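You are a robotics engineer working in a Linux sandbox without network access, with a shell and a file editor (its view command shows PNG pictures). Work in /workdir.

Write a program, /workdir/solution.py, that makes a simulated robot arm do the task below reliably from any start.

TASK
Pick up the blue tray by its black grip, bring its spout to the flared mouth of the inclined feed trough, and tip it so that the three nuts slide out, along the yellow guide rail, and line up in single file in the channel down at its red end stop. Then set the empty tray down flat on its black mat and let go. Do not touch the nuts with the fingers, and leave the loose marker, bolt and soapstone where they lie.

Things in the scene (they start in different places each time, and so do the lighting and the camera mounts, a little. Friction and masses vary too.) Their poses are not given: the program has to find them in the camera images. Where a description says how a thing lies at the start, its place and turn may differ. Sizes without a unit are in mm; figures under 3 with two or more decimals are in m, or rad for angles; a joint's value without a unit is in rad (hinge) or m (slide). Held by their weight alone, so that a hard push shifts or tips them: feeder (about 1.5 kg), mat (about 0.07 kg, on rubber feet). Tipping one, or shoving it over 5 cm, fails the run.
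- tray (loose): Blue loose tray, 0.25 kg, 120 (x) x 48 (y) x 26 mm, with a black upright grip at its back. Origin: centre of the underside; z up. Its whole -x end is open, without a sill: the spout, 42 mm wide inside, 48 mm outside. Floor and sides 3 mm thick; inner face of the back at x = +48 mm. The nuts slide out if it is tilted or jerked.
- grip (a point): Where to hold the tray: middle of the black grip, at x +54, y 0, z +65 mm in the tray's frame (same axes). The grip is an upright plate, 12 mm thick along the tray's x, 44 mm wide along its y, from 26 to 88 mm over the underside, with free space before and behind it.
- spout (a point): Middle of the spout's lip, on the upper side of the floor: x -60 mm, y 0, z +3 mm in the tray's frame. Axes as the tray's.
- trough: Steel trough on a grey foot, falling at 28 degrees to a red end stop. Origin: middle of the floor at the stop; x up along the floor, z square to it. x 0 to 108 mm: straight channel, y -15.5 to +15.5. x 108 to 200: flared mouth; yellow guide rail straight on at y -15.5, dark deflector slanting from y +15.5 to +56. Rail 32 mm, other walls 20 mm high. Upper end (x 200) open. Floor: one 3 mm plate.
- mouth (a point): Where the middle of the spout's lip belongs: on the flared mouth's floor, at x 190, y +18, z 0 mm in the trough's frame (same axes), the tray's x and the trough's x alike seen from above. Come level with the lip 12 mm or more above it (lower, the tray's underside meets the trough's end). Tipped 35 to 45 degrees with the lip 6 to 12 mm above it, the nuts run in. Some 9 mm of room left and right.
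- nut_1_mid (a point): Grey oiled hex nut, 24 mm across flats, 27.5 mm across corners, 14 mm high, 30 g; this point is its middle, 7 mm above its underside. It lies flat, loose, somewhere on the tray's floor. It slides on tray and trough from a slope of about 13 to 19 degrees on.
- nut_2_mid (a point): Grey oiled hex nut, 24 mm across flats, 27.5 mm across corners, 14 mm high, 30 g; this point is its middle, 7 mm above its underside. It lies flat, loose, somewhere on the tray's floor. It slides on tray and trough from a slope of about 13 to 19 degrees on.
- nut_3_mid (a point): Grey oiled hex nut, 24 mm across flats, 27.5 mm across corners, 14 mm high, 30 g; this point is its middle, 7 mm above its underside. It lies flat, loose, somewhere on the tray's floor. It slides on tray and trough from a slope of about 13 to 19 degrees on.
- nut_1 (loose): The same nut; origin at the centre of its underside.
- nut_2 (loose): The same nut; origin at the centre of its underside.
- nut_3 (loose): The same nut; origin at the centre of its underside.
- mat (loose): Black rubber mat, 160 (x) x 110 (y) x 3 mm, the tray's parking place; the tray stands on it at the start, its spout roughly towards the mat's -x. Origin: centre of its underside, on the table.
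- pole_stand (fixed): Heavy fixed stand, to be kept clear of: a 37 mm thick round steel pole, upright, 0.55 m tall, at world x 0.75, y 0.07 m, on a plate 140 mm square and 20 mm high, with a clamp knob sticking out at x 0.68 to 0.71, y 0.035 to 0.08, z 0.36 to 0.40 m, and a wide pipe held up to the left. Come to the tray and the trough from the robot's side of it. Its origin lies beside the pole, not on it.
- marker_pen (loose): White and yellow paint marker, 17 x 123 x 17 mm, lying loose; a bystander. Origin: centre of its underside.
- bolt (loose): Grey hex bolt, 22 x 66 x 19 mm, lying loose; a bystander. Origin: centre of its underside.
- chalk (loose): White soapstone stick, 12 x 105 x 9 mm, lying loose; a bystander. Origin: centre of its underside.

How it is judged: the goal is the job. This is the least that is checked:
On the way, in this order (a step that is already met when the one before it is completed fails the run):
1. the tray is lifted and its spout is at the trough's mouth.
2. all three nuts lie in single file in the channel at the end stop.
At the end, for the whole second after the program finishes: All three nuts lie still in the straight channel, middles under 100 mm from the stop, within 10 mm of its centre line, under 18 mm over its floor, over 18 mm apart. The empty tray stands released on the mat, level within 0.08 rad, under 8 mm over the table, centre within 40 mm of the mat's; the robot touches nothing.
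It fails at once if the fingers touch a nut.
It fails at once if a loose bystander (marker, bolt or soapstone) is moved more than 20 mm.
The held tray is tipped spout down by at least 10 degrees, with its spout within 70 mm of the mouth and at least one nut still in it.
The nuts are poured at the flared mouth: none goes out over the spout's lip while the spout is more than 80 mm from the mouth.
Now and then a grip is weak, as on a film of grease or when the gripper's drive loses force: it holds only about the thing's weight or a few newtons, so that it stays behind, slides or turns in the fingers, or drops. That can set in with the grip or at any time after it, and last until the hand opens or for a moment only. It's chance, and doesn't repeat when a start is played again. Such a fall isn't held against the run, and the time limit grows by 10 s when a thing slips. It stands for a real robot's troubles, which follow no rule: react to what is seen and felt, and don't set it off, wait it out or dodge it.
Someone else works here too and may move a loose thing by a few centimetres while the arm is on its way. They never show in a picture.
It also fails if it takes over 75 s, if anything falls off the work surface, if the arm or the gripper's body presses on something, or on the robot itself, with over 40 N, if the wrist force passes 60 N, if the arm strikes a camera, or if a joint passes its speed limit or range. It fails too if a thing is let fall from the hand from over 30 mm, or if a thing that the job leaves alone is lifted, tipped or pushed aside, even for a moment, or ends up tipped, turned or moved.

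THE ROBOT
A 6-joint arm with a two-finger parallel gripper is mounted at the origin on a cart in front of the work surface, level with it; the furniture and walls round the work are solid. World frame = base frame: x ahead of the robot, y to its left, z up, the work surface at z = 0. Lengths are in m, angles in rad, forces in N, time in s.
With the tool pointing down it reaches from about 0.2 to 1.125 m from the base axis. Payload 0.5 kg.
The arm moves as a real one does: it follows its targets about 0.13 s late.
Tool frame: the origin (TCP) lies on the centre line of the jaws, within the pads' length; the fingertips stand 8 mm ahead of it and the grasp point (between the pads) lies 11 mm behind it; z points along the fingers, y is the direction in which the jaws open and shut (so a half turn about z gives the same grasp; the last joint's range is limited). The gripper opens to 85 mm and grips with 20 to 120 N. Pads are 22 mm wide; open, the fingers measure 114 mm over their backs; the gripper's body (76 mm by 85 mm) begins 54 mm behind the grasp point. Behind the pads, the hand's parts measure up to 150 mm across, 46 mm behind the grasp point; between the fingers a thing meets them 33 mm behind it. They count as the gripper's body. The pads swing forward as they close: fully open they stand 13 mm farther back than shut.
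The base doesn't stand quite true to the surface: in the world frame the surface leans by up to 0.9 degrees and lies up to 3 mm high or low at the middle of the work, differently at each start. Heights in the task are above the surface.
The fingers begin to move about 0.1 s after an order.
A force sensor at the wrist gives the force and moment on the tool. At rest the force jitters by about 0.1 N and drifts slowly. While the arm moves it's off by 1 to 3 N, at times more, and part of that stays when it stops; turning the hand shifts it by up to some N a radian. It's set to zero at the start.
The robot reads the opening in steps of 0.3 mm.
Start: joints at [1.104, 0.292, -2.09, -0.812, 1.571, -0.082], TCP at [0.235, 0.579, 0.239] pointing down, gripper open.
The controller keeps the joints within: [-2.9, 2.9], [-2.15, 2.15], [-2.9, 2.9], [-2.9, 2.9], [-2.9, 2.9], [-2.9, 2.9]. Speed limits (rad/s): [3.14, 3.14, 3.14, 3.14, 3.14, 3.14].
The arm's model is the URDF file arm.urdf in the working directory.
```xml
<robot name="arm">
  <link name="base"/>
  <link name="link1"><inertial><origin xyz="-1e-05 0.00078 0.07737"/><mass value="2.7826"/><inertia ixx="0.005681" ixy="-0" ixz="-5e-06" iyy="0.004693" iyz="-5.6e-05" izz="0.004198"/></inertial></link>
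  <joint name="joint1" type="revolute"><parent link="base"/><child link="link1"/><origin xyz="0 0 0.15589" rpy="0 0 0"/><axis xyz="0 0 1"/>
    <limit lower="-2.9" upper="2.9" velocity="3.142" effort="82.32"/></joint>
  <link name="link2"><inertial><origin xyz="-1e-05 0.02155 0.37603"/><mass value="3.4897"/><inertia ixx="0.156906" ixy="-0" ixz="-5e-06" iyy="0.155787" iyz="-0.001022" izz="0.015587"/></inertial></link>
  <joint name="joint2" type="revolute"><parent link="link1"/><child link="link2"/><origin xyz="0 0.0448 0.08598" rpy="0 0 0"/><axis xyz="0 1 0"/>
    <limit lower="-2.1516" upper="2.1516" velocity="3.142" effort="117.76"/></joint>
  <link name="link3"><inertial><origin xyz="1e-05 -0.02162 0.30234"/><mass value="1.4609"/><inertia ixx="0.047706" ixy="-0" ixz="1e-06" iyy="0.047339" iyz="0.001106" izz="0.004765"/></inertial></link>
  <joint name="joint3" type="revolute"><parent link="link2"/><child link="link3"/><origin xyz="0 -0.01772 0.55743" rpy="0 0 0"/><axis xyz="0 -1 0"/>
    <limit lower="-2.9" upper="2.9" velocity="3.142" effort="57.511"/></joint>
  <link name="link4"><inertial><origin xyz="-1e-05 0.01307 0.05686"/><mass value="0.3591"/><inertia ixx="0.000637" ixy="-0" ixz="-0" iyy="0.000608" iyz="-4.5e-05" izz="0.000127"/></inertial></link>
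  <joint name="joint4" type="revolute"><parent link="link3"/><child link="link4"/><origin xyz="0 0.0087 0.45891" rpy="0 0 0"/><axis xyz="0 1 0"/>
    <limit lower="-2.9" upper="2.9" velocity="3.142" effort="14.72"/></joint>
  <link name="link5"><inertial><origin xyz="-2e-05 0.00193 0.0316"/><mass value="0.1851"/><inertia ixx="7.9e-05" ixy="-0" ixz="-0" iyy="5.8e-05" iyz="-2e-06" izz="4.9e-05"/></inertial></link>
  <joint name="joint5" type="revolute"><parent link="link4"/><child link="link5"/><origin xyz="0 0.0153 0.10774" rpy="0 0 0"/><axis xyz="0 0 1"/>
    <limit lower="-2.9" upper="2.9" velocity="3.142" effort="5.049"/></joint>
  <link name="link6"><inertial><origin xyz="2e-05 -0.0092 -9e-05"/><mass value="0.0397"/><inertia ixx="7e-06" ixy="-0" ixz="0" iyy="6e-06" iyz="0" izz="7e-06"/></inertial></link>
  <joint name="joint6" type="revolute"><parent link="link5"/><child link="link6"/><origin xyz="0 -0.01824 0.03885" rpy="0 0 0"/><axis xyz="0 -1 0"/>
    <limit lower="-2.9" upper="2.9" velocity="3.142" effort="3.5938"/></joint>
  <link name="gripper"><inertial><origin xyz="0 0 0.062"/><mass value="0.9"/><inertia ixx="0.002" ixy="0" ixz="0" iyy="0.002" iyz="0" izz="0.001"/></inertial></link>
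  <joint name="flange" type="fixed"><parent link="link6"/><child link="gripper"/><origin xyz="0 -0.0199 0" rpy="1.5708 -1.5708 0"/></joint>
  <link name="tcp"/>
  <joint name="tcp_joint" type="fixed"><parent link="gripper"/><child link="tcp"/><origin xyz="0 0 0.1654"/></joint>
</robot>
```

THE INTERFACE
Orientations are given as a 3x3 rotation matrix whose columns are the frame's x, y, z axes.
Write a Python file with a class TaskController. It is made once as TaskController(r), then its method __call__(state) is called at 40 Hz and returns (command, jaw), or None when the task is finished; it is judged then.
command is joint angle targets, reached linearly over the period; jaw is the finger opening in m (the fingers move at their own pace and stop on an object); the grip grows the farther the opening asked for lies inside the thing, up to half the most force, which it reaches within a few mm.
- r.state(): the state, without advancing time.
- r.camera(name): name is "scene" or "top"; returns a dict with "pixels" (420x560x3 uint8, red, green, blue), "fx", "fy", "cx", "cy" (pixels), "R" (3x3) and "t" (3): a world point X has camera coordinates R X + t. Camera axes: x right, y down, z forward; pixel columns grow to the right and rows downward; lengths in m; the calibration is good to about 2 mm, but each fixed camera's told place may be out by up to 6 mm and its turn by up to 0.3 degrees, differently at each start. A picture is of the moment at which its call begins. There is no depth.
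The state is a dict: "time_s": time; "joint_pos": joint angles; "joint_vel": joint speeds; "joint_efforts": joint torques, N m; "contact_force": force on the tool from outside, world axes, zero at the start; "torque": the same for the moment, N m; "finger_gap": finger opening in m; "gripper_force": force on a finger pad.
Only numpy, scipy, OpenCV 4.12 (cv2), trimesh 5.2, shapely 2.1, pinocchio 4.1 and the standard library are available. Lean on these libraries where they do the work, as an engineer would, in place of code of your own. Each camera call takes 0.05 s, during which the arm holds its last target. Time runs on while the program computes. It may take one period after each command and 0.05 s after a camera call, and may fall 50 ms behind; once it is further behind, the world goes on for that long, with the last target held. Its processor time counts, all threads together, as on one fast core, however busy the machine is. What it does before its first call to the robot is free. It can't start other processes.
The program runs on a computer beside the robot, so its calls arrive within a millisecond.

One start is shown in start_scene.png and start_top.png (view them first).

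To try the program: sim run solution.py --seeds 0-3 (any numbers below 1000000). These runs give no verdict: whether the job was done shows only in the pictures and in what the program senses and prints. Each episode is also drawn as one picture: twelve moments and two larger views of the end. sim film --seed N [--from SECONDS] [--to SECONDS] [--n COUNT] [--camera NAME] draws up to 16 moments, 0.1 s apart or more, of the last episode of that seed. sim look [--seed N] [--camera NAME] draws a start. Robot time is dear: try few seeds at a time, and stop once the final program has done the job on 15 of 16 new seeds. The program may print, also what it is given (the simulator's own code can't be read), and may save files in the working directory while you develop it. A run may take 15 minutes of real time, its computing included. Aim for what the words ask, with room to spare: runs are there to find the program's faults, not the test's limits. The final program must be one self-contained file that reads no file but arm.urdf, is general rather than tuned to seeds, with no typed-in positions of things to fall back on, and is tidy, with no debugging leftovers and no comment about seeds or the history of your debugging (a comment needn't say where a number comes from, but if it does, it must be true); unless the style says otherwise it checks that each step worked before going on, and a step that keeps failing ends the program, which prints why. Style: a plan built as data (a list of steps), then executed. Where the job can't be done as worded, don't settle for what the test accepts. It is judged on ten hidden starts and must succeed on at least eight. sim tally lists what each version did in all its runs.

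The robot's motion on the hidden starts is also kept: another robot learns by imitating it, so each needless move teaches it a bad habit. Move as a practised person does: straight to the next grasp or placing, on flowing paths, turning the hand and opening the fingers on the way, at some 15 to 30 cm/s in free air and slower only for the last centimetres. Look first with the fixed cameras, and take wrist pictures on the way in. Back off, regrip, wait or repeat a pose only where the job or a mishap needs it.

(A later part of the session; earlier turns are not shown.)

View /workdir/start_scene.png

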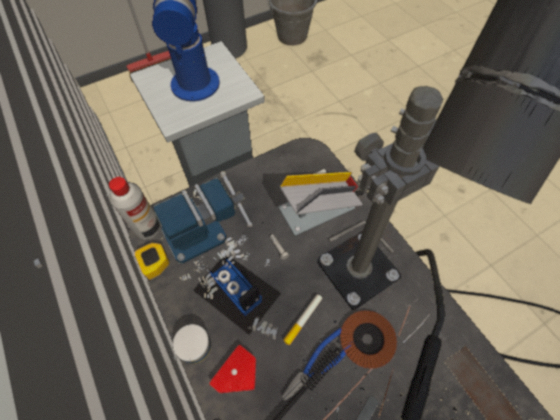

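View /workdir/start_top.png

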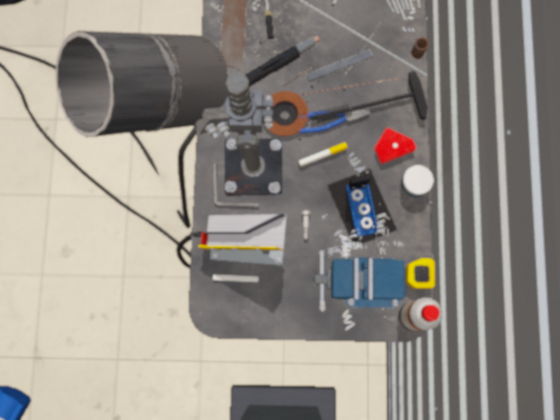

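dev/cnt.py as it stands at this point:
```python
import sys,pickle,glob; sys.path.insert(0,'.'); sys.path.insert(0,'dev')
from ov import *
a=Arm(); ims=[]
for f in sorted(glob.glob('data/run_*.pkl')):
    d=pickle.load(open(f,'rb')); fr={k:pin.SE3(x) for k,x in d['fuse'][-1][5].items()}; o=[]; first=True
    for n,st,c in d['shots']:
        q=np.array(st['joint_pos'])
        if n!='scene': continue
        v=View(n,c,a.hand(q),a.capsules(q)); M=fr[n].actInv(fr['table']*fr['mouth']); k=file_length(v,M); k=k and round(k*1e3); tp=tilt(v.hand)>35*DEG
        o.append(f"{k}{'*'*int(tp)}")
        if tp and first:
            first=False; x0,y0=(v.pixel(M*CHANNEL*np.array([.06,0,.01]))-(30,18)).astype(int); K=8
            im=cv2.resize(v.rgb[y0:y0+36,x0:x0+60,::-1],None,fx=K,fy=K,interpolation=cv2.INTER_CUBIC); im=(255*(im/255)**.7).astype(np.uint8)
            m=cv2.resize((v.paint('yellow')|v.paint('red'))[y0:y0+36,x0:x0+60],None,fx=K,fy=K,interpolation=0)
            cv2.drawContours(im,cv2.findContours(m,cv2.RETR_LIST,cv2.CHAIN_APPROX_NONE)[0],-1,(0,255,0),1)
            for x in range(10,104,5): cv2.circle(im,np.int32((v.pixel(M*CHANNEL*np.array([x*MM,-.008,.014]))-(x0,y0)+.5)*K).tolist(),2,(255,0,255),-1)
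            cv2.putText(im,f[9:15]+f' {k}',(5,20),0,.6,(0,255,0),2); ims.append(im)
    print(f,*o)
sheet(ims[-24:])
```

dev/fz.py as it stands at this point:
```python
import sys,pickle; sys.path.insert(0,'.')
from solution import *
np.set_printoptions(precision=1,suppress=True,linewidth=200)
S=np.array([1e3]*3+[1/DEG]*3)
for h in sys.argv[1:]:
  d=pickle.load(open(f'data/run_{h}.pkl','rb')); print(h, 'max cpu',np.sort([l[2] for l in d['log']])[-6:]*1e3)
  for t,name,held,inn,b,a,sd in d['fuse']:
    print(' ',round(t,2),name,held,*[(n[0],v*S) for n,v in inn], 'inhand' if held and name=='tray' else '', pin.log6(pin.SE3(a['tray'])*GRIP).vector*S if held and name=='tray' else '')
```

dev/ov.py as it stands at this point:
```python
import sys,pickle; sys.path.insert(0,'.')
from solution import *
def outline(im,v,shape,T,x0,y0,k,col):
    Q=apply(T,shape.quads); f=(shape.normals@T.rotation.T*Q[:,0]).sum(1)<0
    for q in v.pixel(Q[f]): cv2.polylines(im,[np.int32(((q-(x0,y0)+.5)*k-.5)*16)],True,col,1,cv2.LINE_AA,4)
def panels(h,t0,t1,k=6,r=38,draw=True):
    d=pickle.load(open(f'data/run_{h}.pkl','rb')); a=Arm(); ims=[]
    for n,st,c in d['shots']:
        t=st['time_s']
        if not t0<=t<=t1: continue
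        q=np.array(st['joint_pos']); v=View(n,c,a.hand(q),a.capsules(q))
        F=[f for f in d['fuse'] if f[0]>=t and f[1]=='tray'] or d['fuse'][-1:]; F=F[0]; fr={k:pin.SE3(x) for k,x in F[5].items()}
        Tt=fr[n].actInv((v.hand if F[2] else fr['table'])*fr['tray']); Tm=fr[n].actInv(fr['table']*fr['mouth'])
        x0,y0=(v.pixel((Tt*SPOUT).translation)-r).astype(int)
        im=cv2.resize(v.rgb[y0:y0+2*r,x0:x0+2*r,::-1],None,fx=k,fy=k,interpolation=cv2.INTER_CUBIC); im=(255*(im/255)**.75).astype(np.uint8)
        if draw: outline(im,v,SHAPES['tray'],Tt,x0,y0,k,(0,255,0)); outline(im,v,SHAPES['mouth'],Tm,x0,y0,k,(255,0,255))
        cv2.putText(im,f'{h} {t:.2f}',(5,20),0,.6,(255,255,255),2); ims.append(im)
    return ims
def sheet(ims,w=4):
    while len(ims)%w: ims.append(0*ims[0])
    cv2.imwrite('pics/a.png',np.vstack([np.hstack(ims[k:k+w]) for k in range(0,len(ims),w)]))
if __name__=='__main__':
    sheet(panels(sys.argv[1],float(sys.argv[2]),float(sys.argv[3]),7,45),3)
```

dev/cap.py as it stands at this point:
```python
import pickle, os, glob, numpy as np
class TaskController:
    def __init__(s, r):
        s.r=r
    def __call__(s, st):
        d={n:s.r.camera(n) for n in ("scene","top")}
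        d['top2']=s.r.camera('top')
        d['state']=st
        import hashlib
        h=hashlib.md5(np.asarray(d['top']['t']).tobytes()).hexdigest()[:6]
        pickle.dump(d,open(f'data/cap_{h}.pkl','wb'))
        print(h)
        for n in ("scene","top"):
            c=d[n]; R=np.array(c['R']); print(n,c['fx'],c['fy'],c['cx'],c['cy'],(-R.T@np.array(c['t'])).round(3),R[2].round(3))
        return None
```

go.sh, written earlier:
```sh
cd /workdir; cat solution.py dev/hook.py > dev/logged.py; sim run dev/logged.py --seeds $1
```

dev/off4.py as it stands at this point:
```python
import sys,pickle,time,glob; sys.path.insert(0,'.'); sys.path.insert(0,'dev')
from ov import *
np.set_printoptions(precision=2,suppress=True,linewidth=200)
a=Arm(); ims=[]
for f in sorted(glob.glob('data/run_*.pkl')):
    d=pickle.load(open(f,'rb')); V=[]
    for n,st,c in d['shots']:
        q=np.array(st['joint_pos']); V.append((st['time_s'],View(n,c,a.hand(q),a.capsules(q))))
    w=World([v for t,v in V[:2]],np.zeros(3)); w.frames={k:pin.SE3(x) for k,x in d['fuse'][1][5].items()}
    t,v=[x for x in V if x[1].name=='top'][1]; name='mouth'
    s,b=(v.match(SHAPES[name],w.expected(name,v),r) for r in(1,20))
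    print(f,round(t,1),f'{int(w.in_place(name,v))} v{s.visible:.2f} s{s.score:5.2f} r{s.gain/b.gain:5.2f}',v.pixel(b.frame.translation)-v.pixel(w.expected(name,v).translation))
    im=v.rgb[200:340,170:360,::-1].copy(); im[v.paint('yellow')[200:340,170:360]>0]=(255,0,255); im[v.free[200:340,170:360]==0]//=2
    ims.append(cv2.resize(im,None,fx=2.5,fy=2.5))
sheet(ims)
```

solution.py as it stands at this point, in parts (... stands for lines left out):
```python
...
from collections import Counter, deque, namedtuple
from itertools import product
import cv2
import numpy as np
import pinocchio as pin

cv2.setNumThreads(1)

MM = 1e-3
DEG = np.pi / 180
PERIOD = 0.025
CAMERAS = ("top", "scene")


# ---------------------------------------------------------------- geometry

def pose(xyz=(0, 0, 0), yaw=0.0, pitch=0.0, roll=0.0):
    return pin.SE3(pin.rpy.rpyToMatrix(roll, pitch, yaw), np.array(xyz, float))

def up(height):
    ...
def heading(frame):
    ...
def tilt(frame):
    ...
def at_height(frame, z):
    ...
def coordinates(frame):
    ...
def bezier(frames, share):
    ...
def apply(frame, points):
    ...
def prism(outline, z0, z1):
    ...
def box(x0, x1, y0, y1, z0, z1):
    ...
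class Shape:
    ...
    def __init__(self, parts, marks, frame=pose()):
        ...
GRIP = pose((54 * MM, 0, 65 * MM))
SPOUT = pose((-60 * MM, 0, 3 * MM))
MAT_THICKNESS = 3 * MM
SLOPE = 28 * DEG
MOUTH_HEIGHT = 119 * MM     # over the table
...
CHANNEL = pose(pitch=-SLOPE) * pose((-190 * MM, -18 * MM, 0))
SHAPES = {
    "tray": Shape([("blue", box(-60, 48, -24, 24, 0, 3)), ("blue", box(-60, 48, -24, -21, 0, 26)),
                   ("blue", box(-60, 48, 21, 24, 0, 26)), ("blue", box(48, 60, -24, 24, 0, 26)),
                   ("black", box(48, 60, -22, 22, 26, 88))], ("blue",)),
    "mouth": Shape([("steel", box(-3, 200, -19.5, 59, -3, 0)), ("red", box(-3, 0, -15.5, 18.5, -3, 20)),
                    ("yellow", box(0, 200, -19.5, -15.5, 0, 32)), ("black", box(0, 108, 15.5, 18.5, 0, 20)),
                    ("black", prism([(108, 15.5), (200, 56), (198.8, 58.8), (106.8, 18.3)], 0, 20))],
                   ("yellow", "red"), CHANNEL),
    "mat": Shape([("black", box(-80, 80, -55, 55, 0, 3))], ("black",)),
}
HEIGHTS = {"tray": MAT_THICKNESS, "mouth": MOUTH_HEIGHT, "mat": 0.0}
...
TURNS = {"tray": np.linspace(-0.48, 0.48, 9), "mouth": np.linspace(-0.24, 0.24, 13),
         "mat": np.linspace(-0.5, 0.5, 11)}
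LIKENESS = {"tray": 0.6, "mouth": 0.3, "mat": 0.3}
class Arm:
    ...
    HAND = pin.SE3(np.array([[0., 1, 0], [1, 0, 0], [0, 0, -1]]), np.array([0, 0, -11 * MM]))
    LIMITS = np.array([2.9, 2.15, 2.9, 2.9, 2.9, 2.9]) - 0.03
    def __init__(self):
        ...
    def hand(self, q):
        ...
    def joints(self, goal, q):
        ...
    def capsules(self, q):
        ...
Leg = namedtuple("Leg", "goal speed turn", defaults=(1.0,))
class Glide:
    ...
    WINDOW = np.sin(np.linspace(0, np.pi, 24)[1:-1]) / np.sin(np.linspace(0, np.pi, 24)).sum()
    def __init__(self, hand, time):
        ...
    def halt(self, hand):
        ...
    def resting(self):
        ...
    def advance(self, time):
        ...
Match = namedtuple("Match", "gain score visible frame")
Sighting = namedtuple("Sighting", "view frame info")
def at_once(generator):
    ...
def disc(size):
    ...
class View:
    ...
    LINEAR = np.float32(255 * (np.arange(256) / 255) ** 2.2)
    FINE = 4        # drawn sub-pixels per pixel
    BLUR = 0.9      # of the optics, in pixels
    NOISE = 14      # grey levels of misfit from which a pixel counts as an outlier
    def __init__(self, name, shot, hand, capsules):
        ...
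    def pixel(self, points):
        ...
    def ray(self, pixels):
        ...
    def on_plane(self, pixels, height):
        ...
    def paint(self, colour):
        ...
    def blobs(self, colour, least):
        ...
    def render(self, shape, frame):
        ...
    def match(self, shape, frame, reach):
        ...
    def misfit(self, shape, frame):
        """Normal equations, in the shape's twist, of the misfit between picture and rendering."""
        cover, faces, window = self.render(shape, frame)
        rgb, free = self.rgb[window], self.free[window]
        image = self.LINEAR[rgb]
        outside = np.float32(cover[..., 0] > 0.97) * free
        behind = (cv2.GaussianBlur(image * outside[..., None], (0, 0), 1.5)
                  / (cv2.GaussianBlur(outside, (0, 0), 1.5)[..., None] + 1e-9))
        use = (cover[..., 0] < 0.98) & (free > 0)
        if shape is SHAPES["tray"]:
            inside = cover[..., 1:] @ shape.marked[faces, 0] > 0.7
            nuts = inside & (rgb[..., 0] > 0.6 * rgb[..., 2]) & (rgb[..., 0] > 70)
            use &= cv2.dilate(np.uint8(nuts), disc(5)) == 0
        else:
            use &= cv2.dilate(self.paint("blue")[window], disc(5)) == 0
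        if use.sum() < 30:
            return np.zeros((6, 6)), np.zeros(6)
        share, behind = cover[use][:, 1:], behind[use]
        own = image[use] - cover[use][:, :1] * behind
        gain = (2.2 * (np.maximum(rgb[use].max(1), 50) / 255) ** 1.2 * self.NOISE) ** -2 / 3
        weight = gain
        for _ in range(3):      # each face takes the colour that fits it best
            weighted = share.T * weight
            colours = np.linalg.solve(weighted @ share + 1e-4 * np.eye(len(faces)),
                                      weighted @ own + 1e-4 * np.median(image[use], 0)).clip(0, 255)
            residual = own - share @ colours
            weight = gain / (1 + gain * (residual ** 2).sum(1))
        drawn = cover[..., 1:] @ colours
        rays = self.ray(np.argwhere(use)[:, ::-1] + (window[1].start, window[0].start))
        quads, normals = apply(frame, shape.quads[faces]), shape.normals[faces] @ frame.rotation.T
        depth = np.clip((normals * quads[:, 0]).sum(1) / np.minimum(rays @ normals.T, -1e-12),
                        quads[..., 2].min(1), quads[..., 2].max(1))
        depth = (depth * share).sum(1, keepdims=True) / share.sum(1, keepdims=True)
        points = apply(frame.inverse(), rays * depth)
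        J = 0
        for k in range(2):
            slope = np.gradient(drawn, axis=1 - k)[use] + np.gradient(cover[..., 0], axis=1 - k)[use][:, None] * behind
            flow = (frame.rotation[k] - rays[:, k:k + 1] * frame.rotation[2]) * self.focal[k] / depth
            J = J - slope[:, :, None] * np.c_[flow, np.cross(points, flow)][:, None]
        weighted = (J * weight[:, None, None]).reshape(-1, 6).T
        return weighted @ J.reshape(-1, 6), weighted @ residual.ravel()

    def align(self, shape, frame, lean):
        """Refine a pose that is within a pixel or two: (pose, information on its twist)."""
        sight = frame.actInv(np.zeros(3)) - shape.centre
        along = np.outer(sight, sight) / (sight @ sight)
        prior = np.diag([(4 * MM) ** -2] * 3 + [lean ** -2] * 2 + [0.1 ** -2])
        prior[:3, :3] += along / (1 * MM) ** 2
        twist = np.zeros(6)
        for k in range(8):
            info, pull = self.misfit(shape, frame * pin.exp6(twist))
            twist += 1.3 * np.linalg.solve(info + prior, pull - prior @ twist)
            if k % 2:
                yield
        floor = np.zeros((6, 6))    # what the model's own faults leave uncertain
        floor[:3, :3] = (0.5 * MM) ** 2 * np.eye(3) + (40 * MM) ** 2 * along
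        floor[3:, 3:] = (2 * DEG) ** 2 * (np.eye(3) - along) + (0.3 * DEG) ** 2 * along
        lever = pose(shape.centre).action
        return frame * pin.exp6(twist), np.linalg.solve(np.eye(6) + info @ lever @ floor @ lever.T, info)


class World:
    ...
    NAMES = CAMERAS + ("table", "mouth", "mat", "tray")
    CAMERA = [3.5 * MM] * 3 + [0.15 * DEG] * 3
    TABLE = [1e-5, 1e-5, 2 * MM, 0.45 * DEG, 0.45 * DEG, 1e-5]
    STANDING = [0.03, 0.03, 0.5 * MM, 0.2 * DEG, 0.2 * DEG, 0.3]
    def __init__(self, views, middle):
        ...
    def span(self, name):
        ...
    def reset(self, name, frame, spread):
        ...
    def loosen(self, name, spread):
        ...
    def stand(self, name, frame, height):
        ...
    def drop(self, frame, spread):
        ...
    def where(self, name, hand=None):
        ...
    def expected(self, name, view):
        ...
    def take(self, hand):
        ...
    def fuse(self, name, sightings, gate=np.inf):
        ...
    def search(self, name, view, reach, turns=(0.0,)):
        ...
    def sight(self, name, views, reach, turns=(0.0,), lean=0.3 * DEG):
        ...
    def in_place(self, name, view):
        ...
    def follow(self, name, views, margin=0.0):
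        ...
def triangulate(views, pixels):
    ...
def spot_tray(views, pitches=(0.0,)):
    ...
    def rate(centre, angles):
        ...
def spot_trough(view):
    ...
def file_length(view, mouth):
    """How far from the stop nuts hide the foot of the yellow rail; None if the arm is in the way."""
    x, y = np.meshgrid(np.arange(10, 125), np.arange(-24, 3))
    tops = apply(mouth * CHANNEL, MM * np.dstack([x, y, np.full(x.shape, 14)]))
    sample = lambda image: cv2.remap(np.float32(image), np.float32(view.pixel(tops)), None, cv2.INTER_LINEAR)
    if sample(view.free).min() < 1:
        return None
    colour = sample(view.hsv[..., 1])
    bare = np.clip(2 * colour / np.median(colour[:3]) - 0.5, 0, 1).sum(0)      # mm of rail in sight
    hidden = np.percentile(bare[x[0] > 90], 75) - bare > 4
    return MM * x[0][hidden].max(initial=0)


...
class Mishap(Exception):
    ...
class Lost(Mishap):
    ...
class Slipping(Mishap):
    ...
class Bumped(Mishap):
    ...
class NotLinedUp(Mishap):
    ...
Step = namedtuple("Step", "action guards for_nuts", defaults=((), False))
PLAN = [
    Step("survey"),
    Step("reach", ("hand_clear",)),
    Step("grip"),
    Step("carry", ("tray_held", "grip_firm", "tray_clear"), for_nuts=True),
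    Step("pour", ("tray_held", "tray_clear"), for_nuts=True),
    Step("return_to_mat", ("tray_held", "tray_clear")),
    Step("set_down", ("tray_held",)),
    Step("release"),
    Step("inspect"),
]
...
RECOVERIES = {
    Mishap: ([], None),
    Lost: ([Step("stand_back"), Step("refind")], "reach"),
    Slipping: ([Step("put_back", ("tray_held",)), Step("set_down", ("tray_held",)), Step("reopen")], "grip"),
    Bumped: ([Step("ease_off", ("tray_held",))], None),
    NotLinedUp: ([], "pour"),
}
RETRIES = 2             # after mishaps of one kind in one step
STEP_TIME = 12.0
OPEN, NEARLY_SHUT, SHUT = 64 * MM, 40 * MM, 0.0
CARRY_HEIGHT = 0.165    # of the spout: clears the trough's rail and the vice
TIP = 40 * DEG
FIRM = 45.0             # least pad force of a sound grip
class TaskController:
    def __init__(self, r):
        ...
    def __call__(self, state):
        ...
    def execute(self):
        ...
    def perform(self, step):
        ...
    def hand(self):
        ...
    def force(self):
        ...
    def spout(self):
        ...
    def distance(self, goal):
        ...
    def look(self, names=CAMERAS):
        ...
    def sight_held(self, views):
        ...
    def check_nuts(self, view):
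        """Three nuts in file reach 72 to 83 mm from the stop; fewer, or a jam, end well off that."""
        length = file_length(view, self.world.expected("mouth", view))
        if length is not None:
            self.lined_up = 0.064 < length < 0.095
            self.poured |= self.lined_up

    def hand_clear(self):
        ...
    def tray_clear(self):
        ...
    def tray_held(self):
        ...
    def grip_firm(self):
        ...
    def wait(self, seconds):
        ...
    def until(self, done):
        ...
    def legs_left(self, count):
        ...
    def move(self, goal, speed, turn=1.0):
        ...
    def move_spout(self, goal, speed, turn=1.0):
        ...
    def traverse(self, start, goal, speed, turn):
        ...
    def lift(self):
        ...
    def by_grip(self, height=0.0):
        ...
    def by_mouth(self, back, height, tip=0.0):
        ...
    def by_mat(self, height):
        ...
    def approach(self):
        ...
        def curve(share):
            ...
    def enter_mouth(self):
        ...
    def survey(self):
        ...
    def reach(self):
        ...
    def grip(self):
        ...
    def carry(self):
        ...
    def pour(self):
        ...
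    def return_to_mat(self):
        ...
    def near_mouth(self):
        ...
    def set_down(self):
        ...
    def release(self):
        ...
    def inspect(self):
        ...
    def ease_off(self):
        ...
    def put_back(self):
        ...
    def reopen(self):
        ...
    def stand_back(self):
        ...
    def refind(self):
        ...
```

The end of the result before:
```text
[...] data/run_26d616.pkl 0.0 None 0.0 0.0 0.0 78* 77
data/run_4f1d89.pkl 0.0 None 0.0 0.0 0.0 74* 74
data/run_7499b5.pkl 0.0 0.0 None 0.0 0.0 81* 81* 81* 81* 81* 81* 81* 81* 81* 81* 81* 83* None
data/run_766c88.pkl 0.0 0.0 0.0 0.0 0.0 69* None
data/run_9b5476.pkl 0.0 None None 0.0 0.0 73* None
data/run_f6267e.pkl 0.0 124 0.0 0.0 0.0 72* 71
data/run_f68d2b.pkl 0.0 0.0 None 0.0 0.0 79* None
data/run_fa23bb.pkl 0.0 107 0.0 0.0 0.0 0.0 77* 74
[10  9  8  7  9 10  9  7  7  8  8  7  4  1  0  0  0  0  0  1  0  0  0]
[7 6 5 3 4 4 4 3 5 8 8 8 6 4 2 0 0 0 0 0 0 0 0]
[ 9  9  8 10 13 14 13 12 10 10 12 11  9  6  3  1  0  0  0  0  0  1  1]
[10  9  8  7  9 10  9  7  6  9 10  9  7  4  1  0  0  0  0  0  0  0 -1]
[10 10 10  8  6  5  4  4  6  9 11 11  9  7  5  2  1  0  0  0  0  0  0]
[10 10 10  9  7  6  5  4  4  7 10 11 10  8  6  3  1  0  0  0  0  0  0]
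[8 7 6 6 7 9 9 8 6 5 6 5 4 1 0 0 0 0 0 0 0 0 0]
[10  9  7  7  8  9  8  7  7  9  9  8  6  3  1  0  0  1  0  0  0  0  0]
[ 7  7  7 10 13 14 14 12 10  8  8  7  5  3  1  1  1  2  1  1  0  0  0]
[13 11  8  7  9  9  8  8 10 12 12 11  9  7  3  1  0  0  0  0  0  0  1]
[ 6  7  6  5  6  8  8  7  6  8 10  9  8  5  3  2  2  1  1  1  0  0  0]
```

```bash
cd /workdir; sed -i 's/ - bare > 4$/ - bare > 3.3/; s/0.064 < length < 0.095/0.063 < length < 0.097/' solution.py; rm data/run_*; bash dev/go.sh 10-17 | grep -v drawn | awk '/fuse/{printf " [%s %s %s]",$3,$4,$6; next}{print}'; python3 dev/cnt.py
```

View /workdir/pics/a.png

```text
seed 10: ran (17.94 s, 0.22 s of it while the program computed)
  peaks (forces smoothed over 0.04 s; joint_speed as a share of its limit): {'wrist_N': 8.08, 'joint_speed': 0.46}
  printed:
 [tray 2 0.6] [mouth 2 5.0]    5.4 s, carry: the grip has weakened
 [tray 2 7.4] [tray 2 19.7] [tray 1 20.0]    done
    log d9d3b9
seed 11: ran (16.99 s, 0.22 s of it while the program computed)
  peaks (forces smoothed over 0.04 s; joint_speed as a share of its limit): {'wrist_N': 7.77, 'joint_speed': 0.45}
  printed:
 [tray 2 0.3] [mouth 2 3.1] [tray 2 8.5] [tray 2 18.9] [tray 1 2.2]    done
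    log 9874eb
seed 12: ran (18.25 s, 0.2 s of it while the program computed)
  peaks (forces smoothed over 0.04 s; joint_speed as a share of its limit): {'wrist_N': 7.56, 'joint_speed': 0.48}
  printed:
 [tray 2 0.4] [mouth 2 4.3]    5.5 s, carry: the grip has weakened
 [tray 2 4.1] [tray 2 3.2] [tray 1 3.7]    done
    log da68e6
seed 13: ran (17.52 s, 0.19 s of it while the program computed)
  peaks (forces smoothed over 0.04 s; joint_speed as a share of its limit): {'wrist_N': 8.8, 'joint_speed': 0.28}; upsets: ['feeder was moved 32 mm at 2.1 s']
  printed:
 [tray 2 1.1] [mouth 2 2.9] [mouth 2 6.2]    the trough has been moved
 [tray 2 2.3] [tray 2 3.3] [tray 1 1.3]    done
    log 004687
seed 14: ran (17.5 s, 0.2 s of it while the program computed)
  peaks (forces smoothed over 0.04 s; joint_speed as a share of its limit): {'wrist_N': 6.03, 'joint_speed': 0.43}
  printed:
 [tray 2 0.2] [mouth 2 13.9] [tray 2 16.8] [tray 2 52.2] [tray 1 1.4]    done
    log bcc3ba
seed 15: ran (17.62 s, 0.2 s of it while the program computed)
  peaks (forces smoothed over 0.04 s; joint_speed as a share of its limit): {'wrist_N': 7.53, 'joint_speed': 0.47}
  printed:
 [tray 2 0.8] [mouth 2 1.6] [tray 2 3.0] [tray 2 17.0] [tray 1 3.0]    done
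    log e0b618
seed 16: ran (17.12 s, 0.19 s of it while the program computed)
  peaks (forces smoothed over 0.04 s; joint_speed as a share of its limit): {'wrist_N': 8.66, 'joint_speed': 0.49}; upsets: ['feeder was moved 20 mm at 2.2 s']
  printed:
 [tray 2 3.7] [mouth 2 1.6] [mouth 1 0.0]    the trough has been moved
 [tray 2 6.5] [tray 2 14.4] [tray 1 13.4]    done
    log df7a22
seed 17: ran (18.61 s, 0.18 s of it while the program computed)
  peaks (forces smoothed over 0.04 s; joint_speed as a share of its limit): {'wrist_N': 5.62, 'joint_speed': 0.46}
  printed:
 [tray 2 2.0] [mouth 2 2.0] [tray 2 8.5] [tray 2 4.8] [tray 1 1.3]    done
    log 332ae2
8 run
data/run_004687.pkl 0.0 0.0 None 0.0 0.0 79* None
data/run_332ae2.pkl 0.0 None None 0.0 0.0 74* None
data/run_9874eb.pkl 0.0 None None 0.0 0.0 75* None
data/run_bcc3ba.pkl 0.0 None 0.0 0.0 0.0 80* 77
data/run_d9d3b9.pkl 0.0 84 None 0.0 0.0 82* None
data/run_da68e6.pkl 0.0 124 0.0 0.0 0.0 79* 80
data/run_df7a22.pkl 120 0.0 0.0 0.0 0.0 76* 75
data/run_e0b618.pkl 0.0 0.0 None 0.0 0.0 70* None
```

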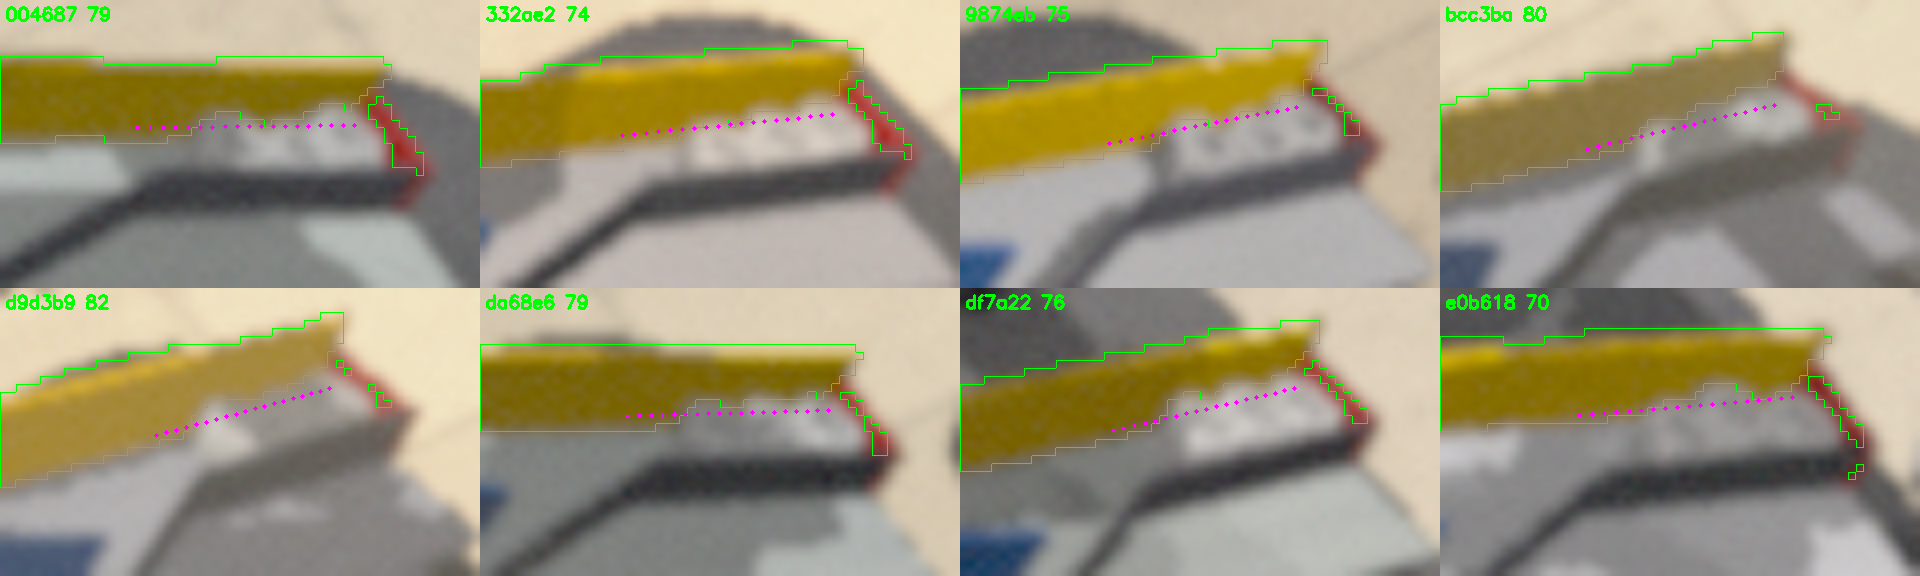

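```bash
cd /workdir; python3 dev/fz.py bcc3ba d9d3b9 9874eb e0b618 df7a22| grep -v False; python3 - <<'E'
import sys; sys.path.insert(0,'dev'); sys.path.insert(0,'.')
from ov import *
sheet(panels('bcc3ba',7.5,10,6,38)+panels('d9d3b9',8.5,11,6,38)+panels('9874eb',7.5,10,6,38))
E
sed -i '/for n in ("scene","top"):$/,+1d' dev/cap.py; sim run dev/cap.py --seeds 100-123 | tail -1
```

View /workdir/pics/a.png

```text
bcc3ba max cpu [ 10.2  14.2  14.2  17.5  17.6 238.9]
  8.1 tray True ('t', array([-7.4, -3.9, -1.5, -1. , -0. ,  2.8])) ('s', array([-1.2, -7. ,  3. , -0.2,  0.2,  0.5])) inhand [ 0.1 -2.1  0.8 -0.2  0.1  0.3]
  9.18 tray True ('t', array([-7.3, -5.6, -0.5, -0.2,  0.1, -8.7])) ('s', array([-2.6, -0.3,  0.9,  0. , -0.4, -0.6])) inhand [ 0.2 -4.9  1.  -0.3  0.2 -0.3]
  11.4 tray True ('s', array([-0.8, -0.6,  0.8, -0.1,  0.1,  1.2])) inhand [ 0.3 -5.   1.8 -0.2  0.2 -0.2]
d9d3b9 max cpu [ 10.2  12.9  14.6  16.5  16.6 253.9]
  8.64 tray True ('t', array([-3.1, -3.2, -0.5, -0.4,  0.2, -2.4])) ('s', array([-2.5, -1. ,  1.4, -0. ,  0.8,  0.5])) inhand [-0.1 -1.  -1.1  0.3  0.3 -0.2]
  9.69 tray True ('t', array([-2.6, -2.3, -0.1,  0.1,  0. , -4. ])) ('s', array([ 2.5, -1.1,  0.2, -0.4,  1.7,  0. ])) inhand [ 0.1  0.3 -2.1  0.7  0.5 -0.4]
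  11.92 tray True ('s', array([-4.5,  3.4,  3.1, -0.4,  2.1, -3.1])) inhand [-0.   0.5  2.7  0.5  0.8 -0.5]
9874eb max cpu [ 11.1  12.3  15.9  16.1  17.4 251.1]
  7.74 tray True ('t', array([-0.9, -5.9, -1. , -1.4,  0.1,  1. ])) ('s', array([ 1.6, -5.4,  0.7, -2.4, -0.5,  1. ])) inhand [ 0.1  0.2 -1.1 -0.4 -0.6  0.5]
  8.84 tray True ('t', array([-1.7, -1.8, -0.3, -0.5,  0. , -0.3])) ('s', array([ 2.6, -1.4,  0.7, -0.6,  1.2, -1.2])) inhand [ 0.3  1.3 -1.7 -0.6 -0.8  0.2]
  11.04 tray True ('s', array([-0.6, -0.9,  0.3, -0.1,  0.6,  1.1])) inhand [ 0.4  1.1 -1.7 -0.3 -0.8  0.3]
e0b618 max cpu [ 10.3  12.1  14.5  16.9  18.2 250.8]
  8.1 tray True ('t', array([ 0.4, -2.2, -0. , -1.4,  0.3,  1. ])) ('s', array([-0.1, -0.9,  0.4, -0.9,  0.8,  0.2])) inhand [ 0.   0.1 -0.7 -0.1 -0.2  0.4]
  9.2 tray True ('t', array([-4.6,  3.3,  0.7,  0.2, -0. ,  4.7])) ('s', array([-0. , -1.1,  0.3, -0.4,  0.4, -0.1])) inhand [ 0.  -0.2 -0.4 -0.2 -0.1  0.5]
  11.43 tray True ('s', array([-0. , -0.3, -0.5,  0.7,  1. , -0.5])) inhand [ 0.2 -0.4 -1.4  0.2  0.1  0.5]
df7a22 max cpu [ 16.9  19.1  19.4  19.8  21.7 252.9]
  5.62 mouth True ('t', array([-0.5, -0.5, -0. ,  0.2,  0.2,  0.1]))  
  7.97 tray True ('t', array([-1.8, -1.2, -0.1, -1.2,  0.1,  1.3])) ('s', array([ 0.6, -1.7,  0.9, -1.3,  0.1,  0.3])) inhand [-0.  -0.2 -0.4 -0.4 -0.3  0.4]
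  9.04 tray True ('t', array([-3.4, -0. ,  0.1, -1.2,  0.1,  1.8])) ('s', array([ 0.7,  0.2,  1.4, -0.4,  1.8, -1.3])) inhand [ 0.   0.1 -0.8 -0.5 -0.4  0.4]
  11.24 tray True ('s', array([-3.7,  1.7,  3.8,  0.7,  1.2, -1.5])) inhand [ 0.2  0.5  4.3 -0.4 -0.3  0.4]
24 run
```

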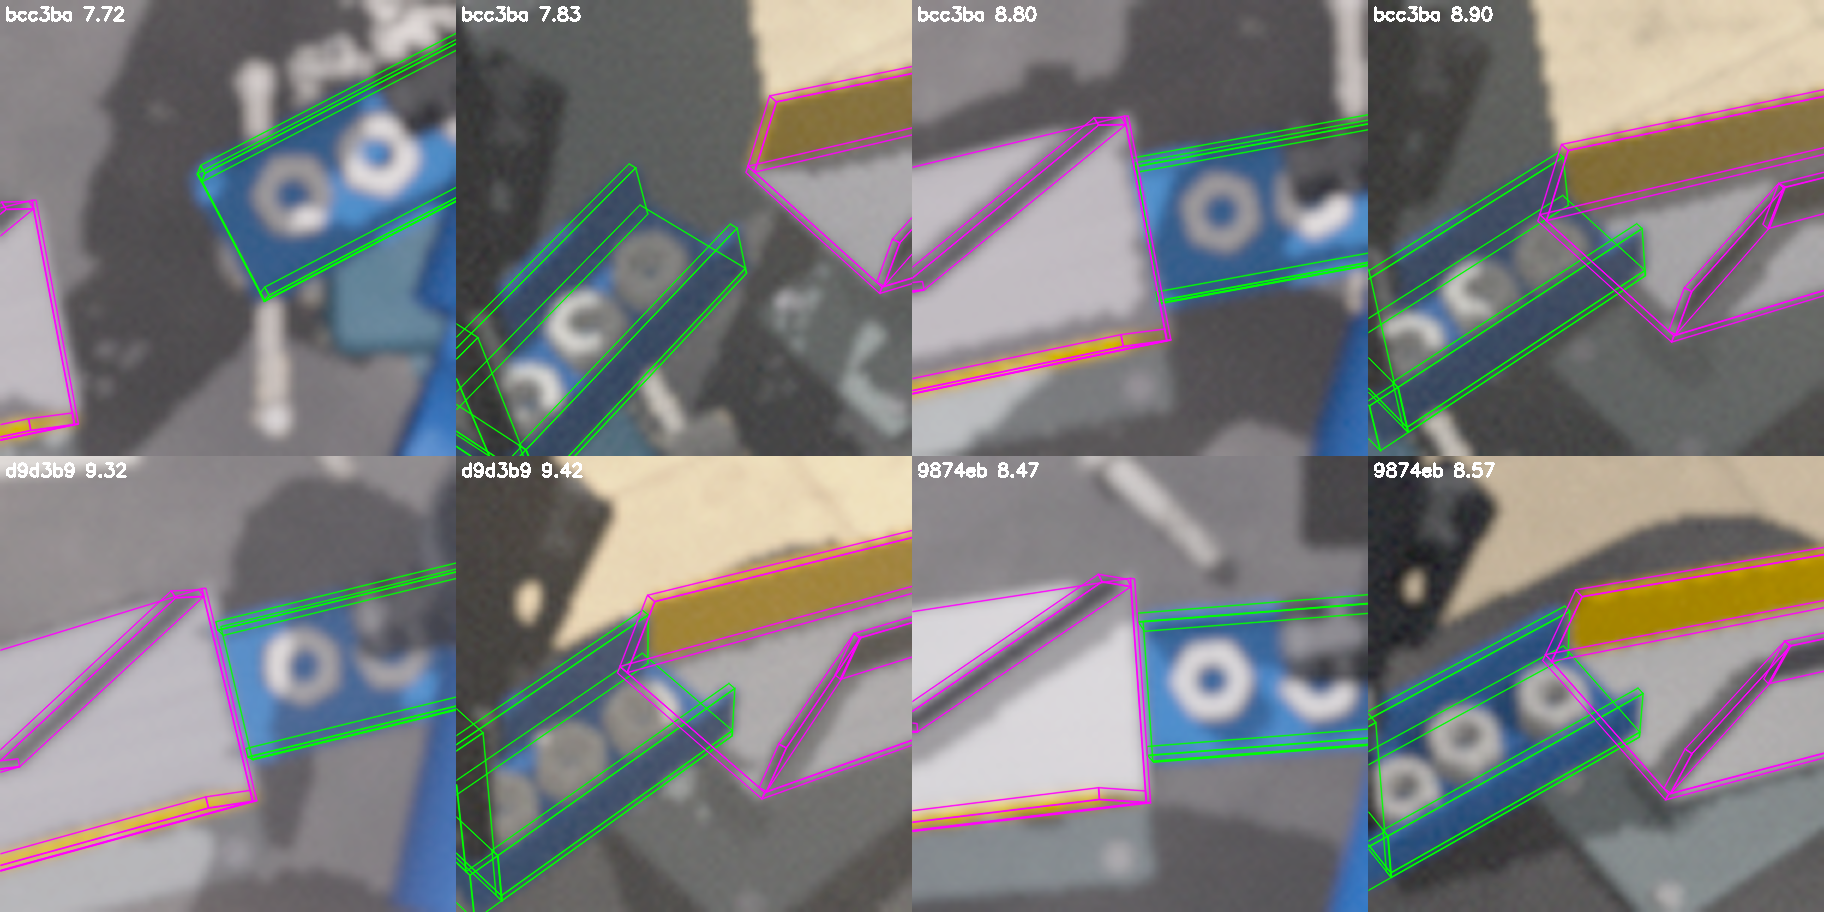

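```bash
cd /workdir; python3 - <<'E'
s=open('solution.py').read()
def rep(a,b):
    global s
    assert s.count(a)==1,(s.count(a),a); s=s.replace(a,b)
rep('''        weighted = (J * weight[:, None, None]).reshape(-1, 6).T
''','''        if shape is SHAPES["tray"]:     # the arm's shadow falls on it, so brightness counts less than colour
            tint = image[use] - residual + 1
            tint /= np.linalg.norm(tint, axis=1, keepdims=True)
            damp = np.eye(3) - DAMP * tint[:, :, None] * tint[:, None, :]
            residual, J = (damp @ residual[..., None])[..., 0], damp @ J
            weight = gain / (1 + gain * (residual ** 2).sum(1))
        weighted = (J * weight[:, None, None]).reshape(-1, 6).T
''')
rep("[lean ** -2] * 2 + [0.1 ** -2]","[lean ** -2] * 2 + [YAW ** -2]")
rep("PERIOD = 0.025\n","PERIOD = 0.025\nDAMP=0;YAW=.1\n")
open('/tmp/sol2.py','w').write(s)
E
cat > dev/var.py <<'E'
import sys,pickle,glob; sys.path.insert(0,'/tmp')
import sol2; from sol2 import *
np.set_printoptions(precision=1,suppress=True,linewidth=200)
a=Arm(); R=[]
for f in sorted(glob.glob('data/run_*.pkl')):
    d=pickle.load(open(f,'rb')); V=[]
    for n,st,c in d['shots']:
        q=np.array(st['joint_pos']); h=a.hand(q)
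        if st['time_s']>6 and h.translation[0]<.6 and heading(h)<-.7 and h.translation[2]>.19: V.append(View(n,c,h,a.capsules(q)))
    R.append((V[:5],{k:pin.SE3(x) for k,x in d['fuse'][-2][5].items()}))
for D,Y in((0,.1),(0,.015),(.7,.1),(.7,.015),(.9,.015),(1,.015)):
    sol2.DAMP,sol2.YAW=D,Y; E=[]
    for V,fr in R:
        w=World(V[:2],np.zeros(3)); w.frames=fr; w.held=True; e=[]
        for v in V:
            s=at_once(w.sight('tray',[v],16,lean=DEG))[0]; T=w.expected('tray',v)
            e.append(np.r_[(T*SPOUT).actInv((s.frame*SPOUT).translation)*1e3,pin.log6(T.actInv(s.frame)).vector[5]/DEG])
        E.append(e)
    E=np.array(E); print(D,Y)
    print('  mean',*E.mean(0)); print('  std ',*E.std(0)); print('  look diff rms',*np.sqrt(((E[:,:2]-E[:,2:4])**2).mean(0)))
E
python3 dev/var.py
cat > dev/marg.py <<'E'
import sys,pickle,glob; sys.path.insert(0,'.')
from solution import *
np.set_printoptions(precision=2,suppress=True,linewidth=200)
class R:
    def __init__(s,d): s.d=d
    def state(s): return s.d['state']
    def camera(s,n): return s.d[n]
o=World.search; sc=[]
def f(s,n,v,*a):
    m=yield from o(s,n,v,*a); sc.append(m.score if m else -1); return m
World.search=f
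for fn in sorted(glob.glob('data/cap_*')+glob.glob('data/s*.pkl')):
    d=pickle.load(open(fn,'rb')); c=TaskController(R(d)); sc.clear()
    try: list(c.survey())
    except Mishap as e: print(fn,e); continue
    w=c.world; v=View('scene',d['scene'],None,[]); M=w.expected('mouth',v)*CHANNEL
    p=v.pixel(M*np.array([0,0,.01])); red=max([len(b) for b in v.blobs('red',1) if np.linalg.norm(b.mean(0)-p)<6],default=0)
    u=np.int32(v.pixel(M*np.array([.1,-.0155,.015]))); fl=v.hsv[20:110,270:340].reshape(-1,3); fl=fl[fl[:,2]>140]
    print(fn[5:15],np.array(sc),'chi',round(w.chi2,1),'red',red,'rail',v.hsv[u[1],u[0]],'floorS',np.percentile(fl[:,1],90),'tray',coordinates(w.where('tray'))[[0,1,3]],'mouth',coordinates(w.where('mouth'))[[0,1,3]])
E
python3 dev/marg.py
```

```text
0 0.1
  mean [-0.9 -0.6  0.3  0.7] [ 0.2 -0.3  0.3  0.2] [-2.5  0.3  0.1 -0.6] [ 0.2  0.   0.7 -0.3] [-1.5  0.8  2.2 -0.3]
  std  [0.6 0.9 0.1 1.6] [0.9 0.6 0.7 0.5] [1.7 2.2 0.4 3.9] [0.7 0.9 1.4 0.5] [1.5 2.9 2.1 1.5]
  look diff rms [2.3 1.9 0.3 4.5] [1.5 1.1 1.2 0.8]
0 0.015
  mean [-0.9 -0.4  0.2  0.3] [ 0.1 -0.2  0.2  0.1] [-2.2 -0.4  0.1  0.1] [ 0.2  0.   0.6 -0.2] [-1.4  0.1  2.  -0. ]
  std  [0.7 0.7 0.2 0.6] [0.8 0.5 0.5 0.4] [1.3 0.5 0.1 0.8] [0.8 0.8 1.3 0.4] [1.3 1.7 1.8 0.9]
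  look diff rms [1.7 0.9 0.2 1. ] [1.5 1.  1.  0.6]
0.7 0.1
  mean [-0.7 -0.3  0.3  1. ] [-0.5 -0.5  0.4  0.4] [-1.6 -0.2  0.1 -0.1] [-0.3 -0.4  0.9  0. ] [-1.1 -0.4  1.6  0.4]
  std  [0.4 0.5 0.1 1.4] [0.7 0.5 0.7 0.5] [1.3 0.7 0.2 2. ] [0.7 0.9 1.1 0.7] [1.2 1.4 1.6 0.8]
  look diff rms [1.3 1.  0.3 3.3] [1.1 0.7 1.  0.7]
0.7 0.015
  mean [-0.7  0.1  0.2  0.4] [-0.4 -0.4  0.4  0.2] [-1.4 -0.3  0.1  0.1] [-0.3 -0.3  0.9 -0. ] [-1.  -0.3  1.5  0.2]
  std  [0.8 0.3 0.1 0.4] [0.7 0.3 0.5 0.3] [1.  0.4 0.1 0.3] [0.7 0.6 0.9 0.4] [1.1 0.9 1.6 0.4]
  look diff rms [1.  0.6 0.2 0.7] [1.1 0.6 0.8 0.5]
0.9 0.015
  mean [-0.8  0.2  0.2  0.3] [-0.7 -0.5  0.5  0.2] [-1.2 -0.2  0.1  0. ] [-0.9 -0.7  1.   0.2] [-0.9 -0.6  1.3  0.4]
  std  [0.7 0.3 0.1 0.2] [0.5 0.3 0.6 0.3] [0.8 0.4 0.2 0.2] [0.4 0.3 0.8 0.3] [1.  0.8 1.4 0.3]
  look diff rms [0.8 0.6 0.2 0.5] [0.5 0.4 0.7 0.1]
1 0.015
  mean [-0.8  0.2  0.2  0.3] [-0.7 -0.5  0.5  0.2] [-1.1 -0.1  0.1  0. ] [-1.  -0.8  1.   0.2] [-0.9 -0.7  1.2  0.5]
  std  [0.7 0.3 0.1 0.2] [0.5 0.3 0.6 0.3] [0.8 0.4 0.2 0.2] [0.5 0.3 0.8 0.3] [1.  0.8 1.4 0.3]
  look diff rms [0.8 0.6 0.2 0.4] [0.5 0.4 0.7 0.2]
cap_09ad0e [0.9  0.88 0.7  0.92] chi 1.5 red 55 rail [ 31 241 112] floorS 62.0 tray [ 0.63 -0.16  0.31] mouth [ 0.46 -0.05 -1.46]
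cap_09c345 [0.87 0.83 0.4  0.81] chi 1.9 red 49 rail [ 33 255  96] floorS 47.0 tray [ 0.63 -0.12 -0.13] mouth [ 0.46 -0.01 -1.43]
cap_0d5401 [0.92 0.81 0.64 0.84] chi 1.5 red 40 rail [ 32 223  89] floorS 54.0 tray [ 0.63 -0.21  0.03] mouth [ 0.52  0.03 -1.65]
cap_1189fa [0.93 0.85 0.35 0.79] chi 1.0 red 39 rail [ 33 245  80] floorS 60.0 tray [ 0.66 -0.18  0.29] mouth [ 0.46  0.03 -1.64]
cap_1d917c [0.83 0.84 0.5  0.78] chi 3.7 red 48 rail [ 32 252  81] floorS 60.0 tray [ 0.63 -0.12 -0.57] mouth [ 0.44  0.   -1.46]
cap_287956 [0.89 0.89 0.4  0.7 ] chi 2.0 red 30 rail [ 31 167 101] floorS 50.0 tray [ 0.64 -0.14  0.36] mouth [ 0.45  0.04 -1.6 ]
cap_4da232 [0.89 0.8  0.32 0.75] chi 9.5 red 40 rail [ 33 255 113] floorS 50.0 tray [ 0.63 -0.16  0.1 ] mouth [ 0.43  0.01 -1.52]
cap_5ea13a [0.85 0.76 0.37 0.82] chi 1.9 red 59 rail [ 34 249  81] floorS 47.0 tray [ 0.64 -0.18 -0.1 ] mouth [ 0.45 -0.06 -1.41]
cap_635257 [0.87 0.88 0.72 0.88] chi 1.7 red 41 rail [ 32 255 153] floorS 60.0 tray [ 0.65 -0.08  0.12] mouth [ 0.46  0.01 -1.43]
cap_75a6f4 [0.82 0.81 0.56 0.83] chi 1.0 red 42 rail [ 33 255 147] floorS 59.0 tray [ 0.64 -0.11 -0.55] mouth [ 0.54  0.03 -1.41]
cap_75efc2 [0.89 0.93 0.58 0.82] chi 6.8 red 44 rail [ 30 185  99] floorS 52.0 tray [ 0.65 -0.19  0.91] mouth [ 0.56  0.03 -1.35]
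cap_84c88a [0.89 0.86 0.46 0.88] chi 0.6 red 55 rail [ 34 252  81] floorS 61.0 tray [ 0.63 -0.19  0.25] mouth [ 0.49 -0.06 -1.58]
cap_8778dc [0.82 0.84 0.67 0.87] chi 2.8 red 53 rail [ 32 255 103] floorS 60.0 tray [ 0.67 -0.1  -0.14] mouth [ 0.51 -0.06 -1.37]
cap_884856 [0.92 0.83 0.46 0.85] chi 1.1 red 62 rail [ 32 252  85] floorS 58.0 tray [ 0.65 -0.17  0.12] mouth [ 0.56 -0.03 -1.37]
cap_903f64 [0.83 0.88 0.69 0.85] chi 0.8 red 51 rail [ 31 253 111] floorS 60.0 tray [ 0.64 -0.18 -0.51] mouth [ 0.5   0.02 -1.4 ]
cap_921acd [0.89 0.83 0.37 0.85] chi 1.5 red 43 rail [ 34 255 115] floorS 59.0 tray [ 0.65 -0.15  0.04] mouth [ 0.53  0.01 -1.56]
cap_b8fa8b [0.88 0.9  0.59 0.82] chi 1.1 red 62 rail [ 31 239  65] floorS 59.0 tray [ 0.65 -0.1   0.16] mouth [ 0.51  0.01 -1.39]
cap_c39b3a [0.85 0.76 0.46 0.85] chi 15.1 red 34 rail [ 33 252  87] floorS 59.0 tray [ 0.62 -0.17 -0.12] mouth [ 0.44  0.01 -1.48]
cap_c5333a [0.85 0.83 0.44 0.88] chi 2.5 red 52 rail [ 32 246  85] floorS 59.0 tray [ 0.62 -0.08 -0.2 ] mouth [ 0.46 -0.06 -1.55]
cap_c6c27a [0.88 0.91 0.66 0.89] chi 1.5 red 54 rail [ 31 253 106] floorS 60.0 tray [ 0.67 -0.16  0.82] mouth [ 0.48 -0.04 -1.43]
cap_cf2d70 [0.91 0.84 0.35 0.8 ] chi 2.2 red 40 rail [ 33 252  85] floorS 61.0 tray [ 0.63 -0.14  0.05] mouth [ 0.47  0.04 -1.59]
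cap_d64e69 [0.87 0.85 0.52 0.83] chi 0.9 red 55 rail [ 32 252  76] floorS 55.0 tray [ 0.65 -0.1  -0.16] mouth [ 0.48 -0.04 -1.45]
cap_ed8763 [0.85 0.88 0.5  0.83] chi 1.1 red 62 rail [ 31 243  86] floorS 59.0 tray [ 0.64 -0.18  0.38] mouth [ 0.52  0.01 -1.45]
cap_f8ec41 [0.85 0.91 0.63 0.87] chi 6.9 red 48 rail [ 33 182 108] floorS 58.0 tray [ 0.64 -0.13  0.02] mouth [ 0.5  -0.04 -1.54]
s0.pkl [0.89 0.87 0.45 0.81] chi 4.1 red 38 rail [ 30 179 114] floorS 58.0 tray [ 0.64 -0.13  0.01] mouth [ 0.45 -0.03 -1.64]
s1.pkl [0.88 0.91 0.71 0.88] chi 0.3 red 54 rail [ 33 255 125] floorS 61.0 tray [ 0.65 -0.11  0.45] mouth [ 0.54  0.01 -1.39]
s10.pkl [0.89 0.91 0.56 0.85] chi 4.8 red 36 rail [ 30 174 129] floorS 59.0 tray [ 0.63 -0.11  0.28] mouth [ 0.48  0.04 -1.36]
s11.pkl [0.86 0.84 0.49 0.86] chi 3.1 red 37 rail [ 33 253 137] floorS 61.0 tray [ 0.64 -0.09 -0.04] mouth [ 0.49  0.04 -1.49]
s2.pkl [0.84 0.88 0.43 0.81] chi 3.4 red 32 rail [ 31 243  86] floorS 60.0 tray [ 0.63 -0.15 -0.53] mouth [ 0.43  0.01 -1.62]
s3.pkl [0.91 0.85 0.42 0.91] chi 8.2 red 59 rail [ 32 249  81] floorS 59.0 tray [ 0.64 -0.18  0.03] mouth [ 0.51 -0.03 -1.64]
s4.pkl [0.88 0.82 0.59 0.82] chi 4.1 red 49 rail [ 32 184  90] floorS 47.0 tray [ 0.65 -0.15  0.1 ] mouth [ 0.51 -0.04 -1.63]
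s5.pkl [0.89 0.94 0.6  0.77] chi 5.8 red 42 rail [ 33 255  86] floorS 33.0 tray [ 0.66 -0.16  0.75] mouth [ 0.44  0.01 -1.6 ]
s6.pkl [0.87 0.83 0.3  0.85] chi 2.4 red 42 rail [ 32 203 117] floorS 55.0 tray [ 0.66 -0.19  0.2 ] mouth [ 0.49 -0.05 -1.53]
s7.pkl [0.88 0.93 0.58 0.82] chi 2.6 red 45 rail [ 31 175  83] floorS 51.0 tray [ 0.66 -0.16  0.47] mouth [ 0.53 -0.02 -1.58]
s8.pkl [0.84 0.8  0.4  0.8 ] chi 4.1 red 54 rail [ 28 168 100] floorS 27.0 tray [ 0.65 -0.11 -0.37] mouth [ 0.51 -0.05 -1.41]
s9.pkl [0.89 0.87 0.62 0.86] chi 1.1 red 65 rail [ 33 255 111] floorS 55.0 tray [ 0.65 -0.12  0.06] mouth [ 0.56  0.   -1.42]
```

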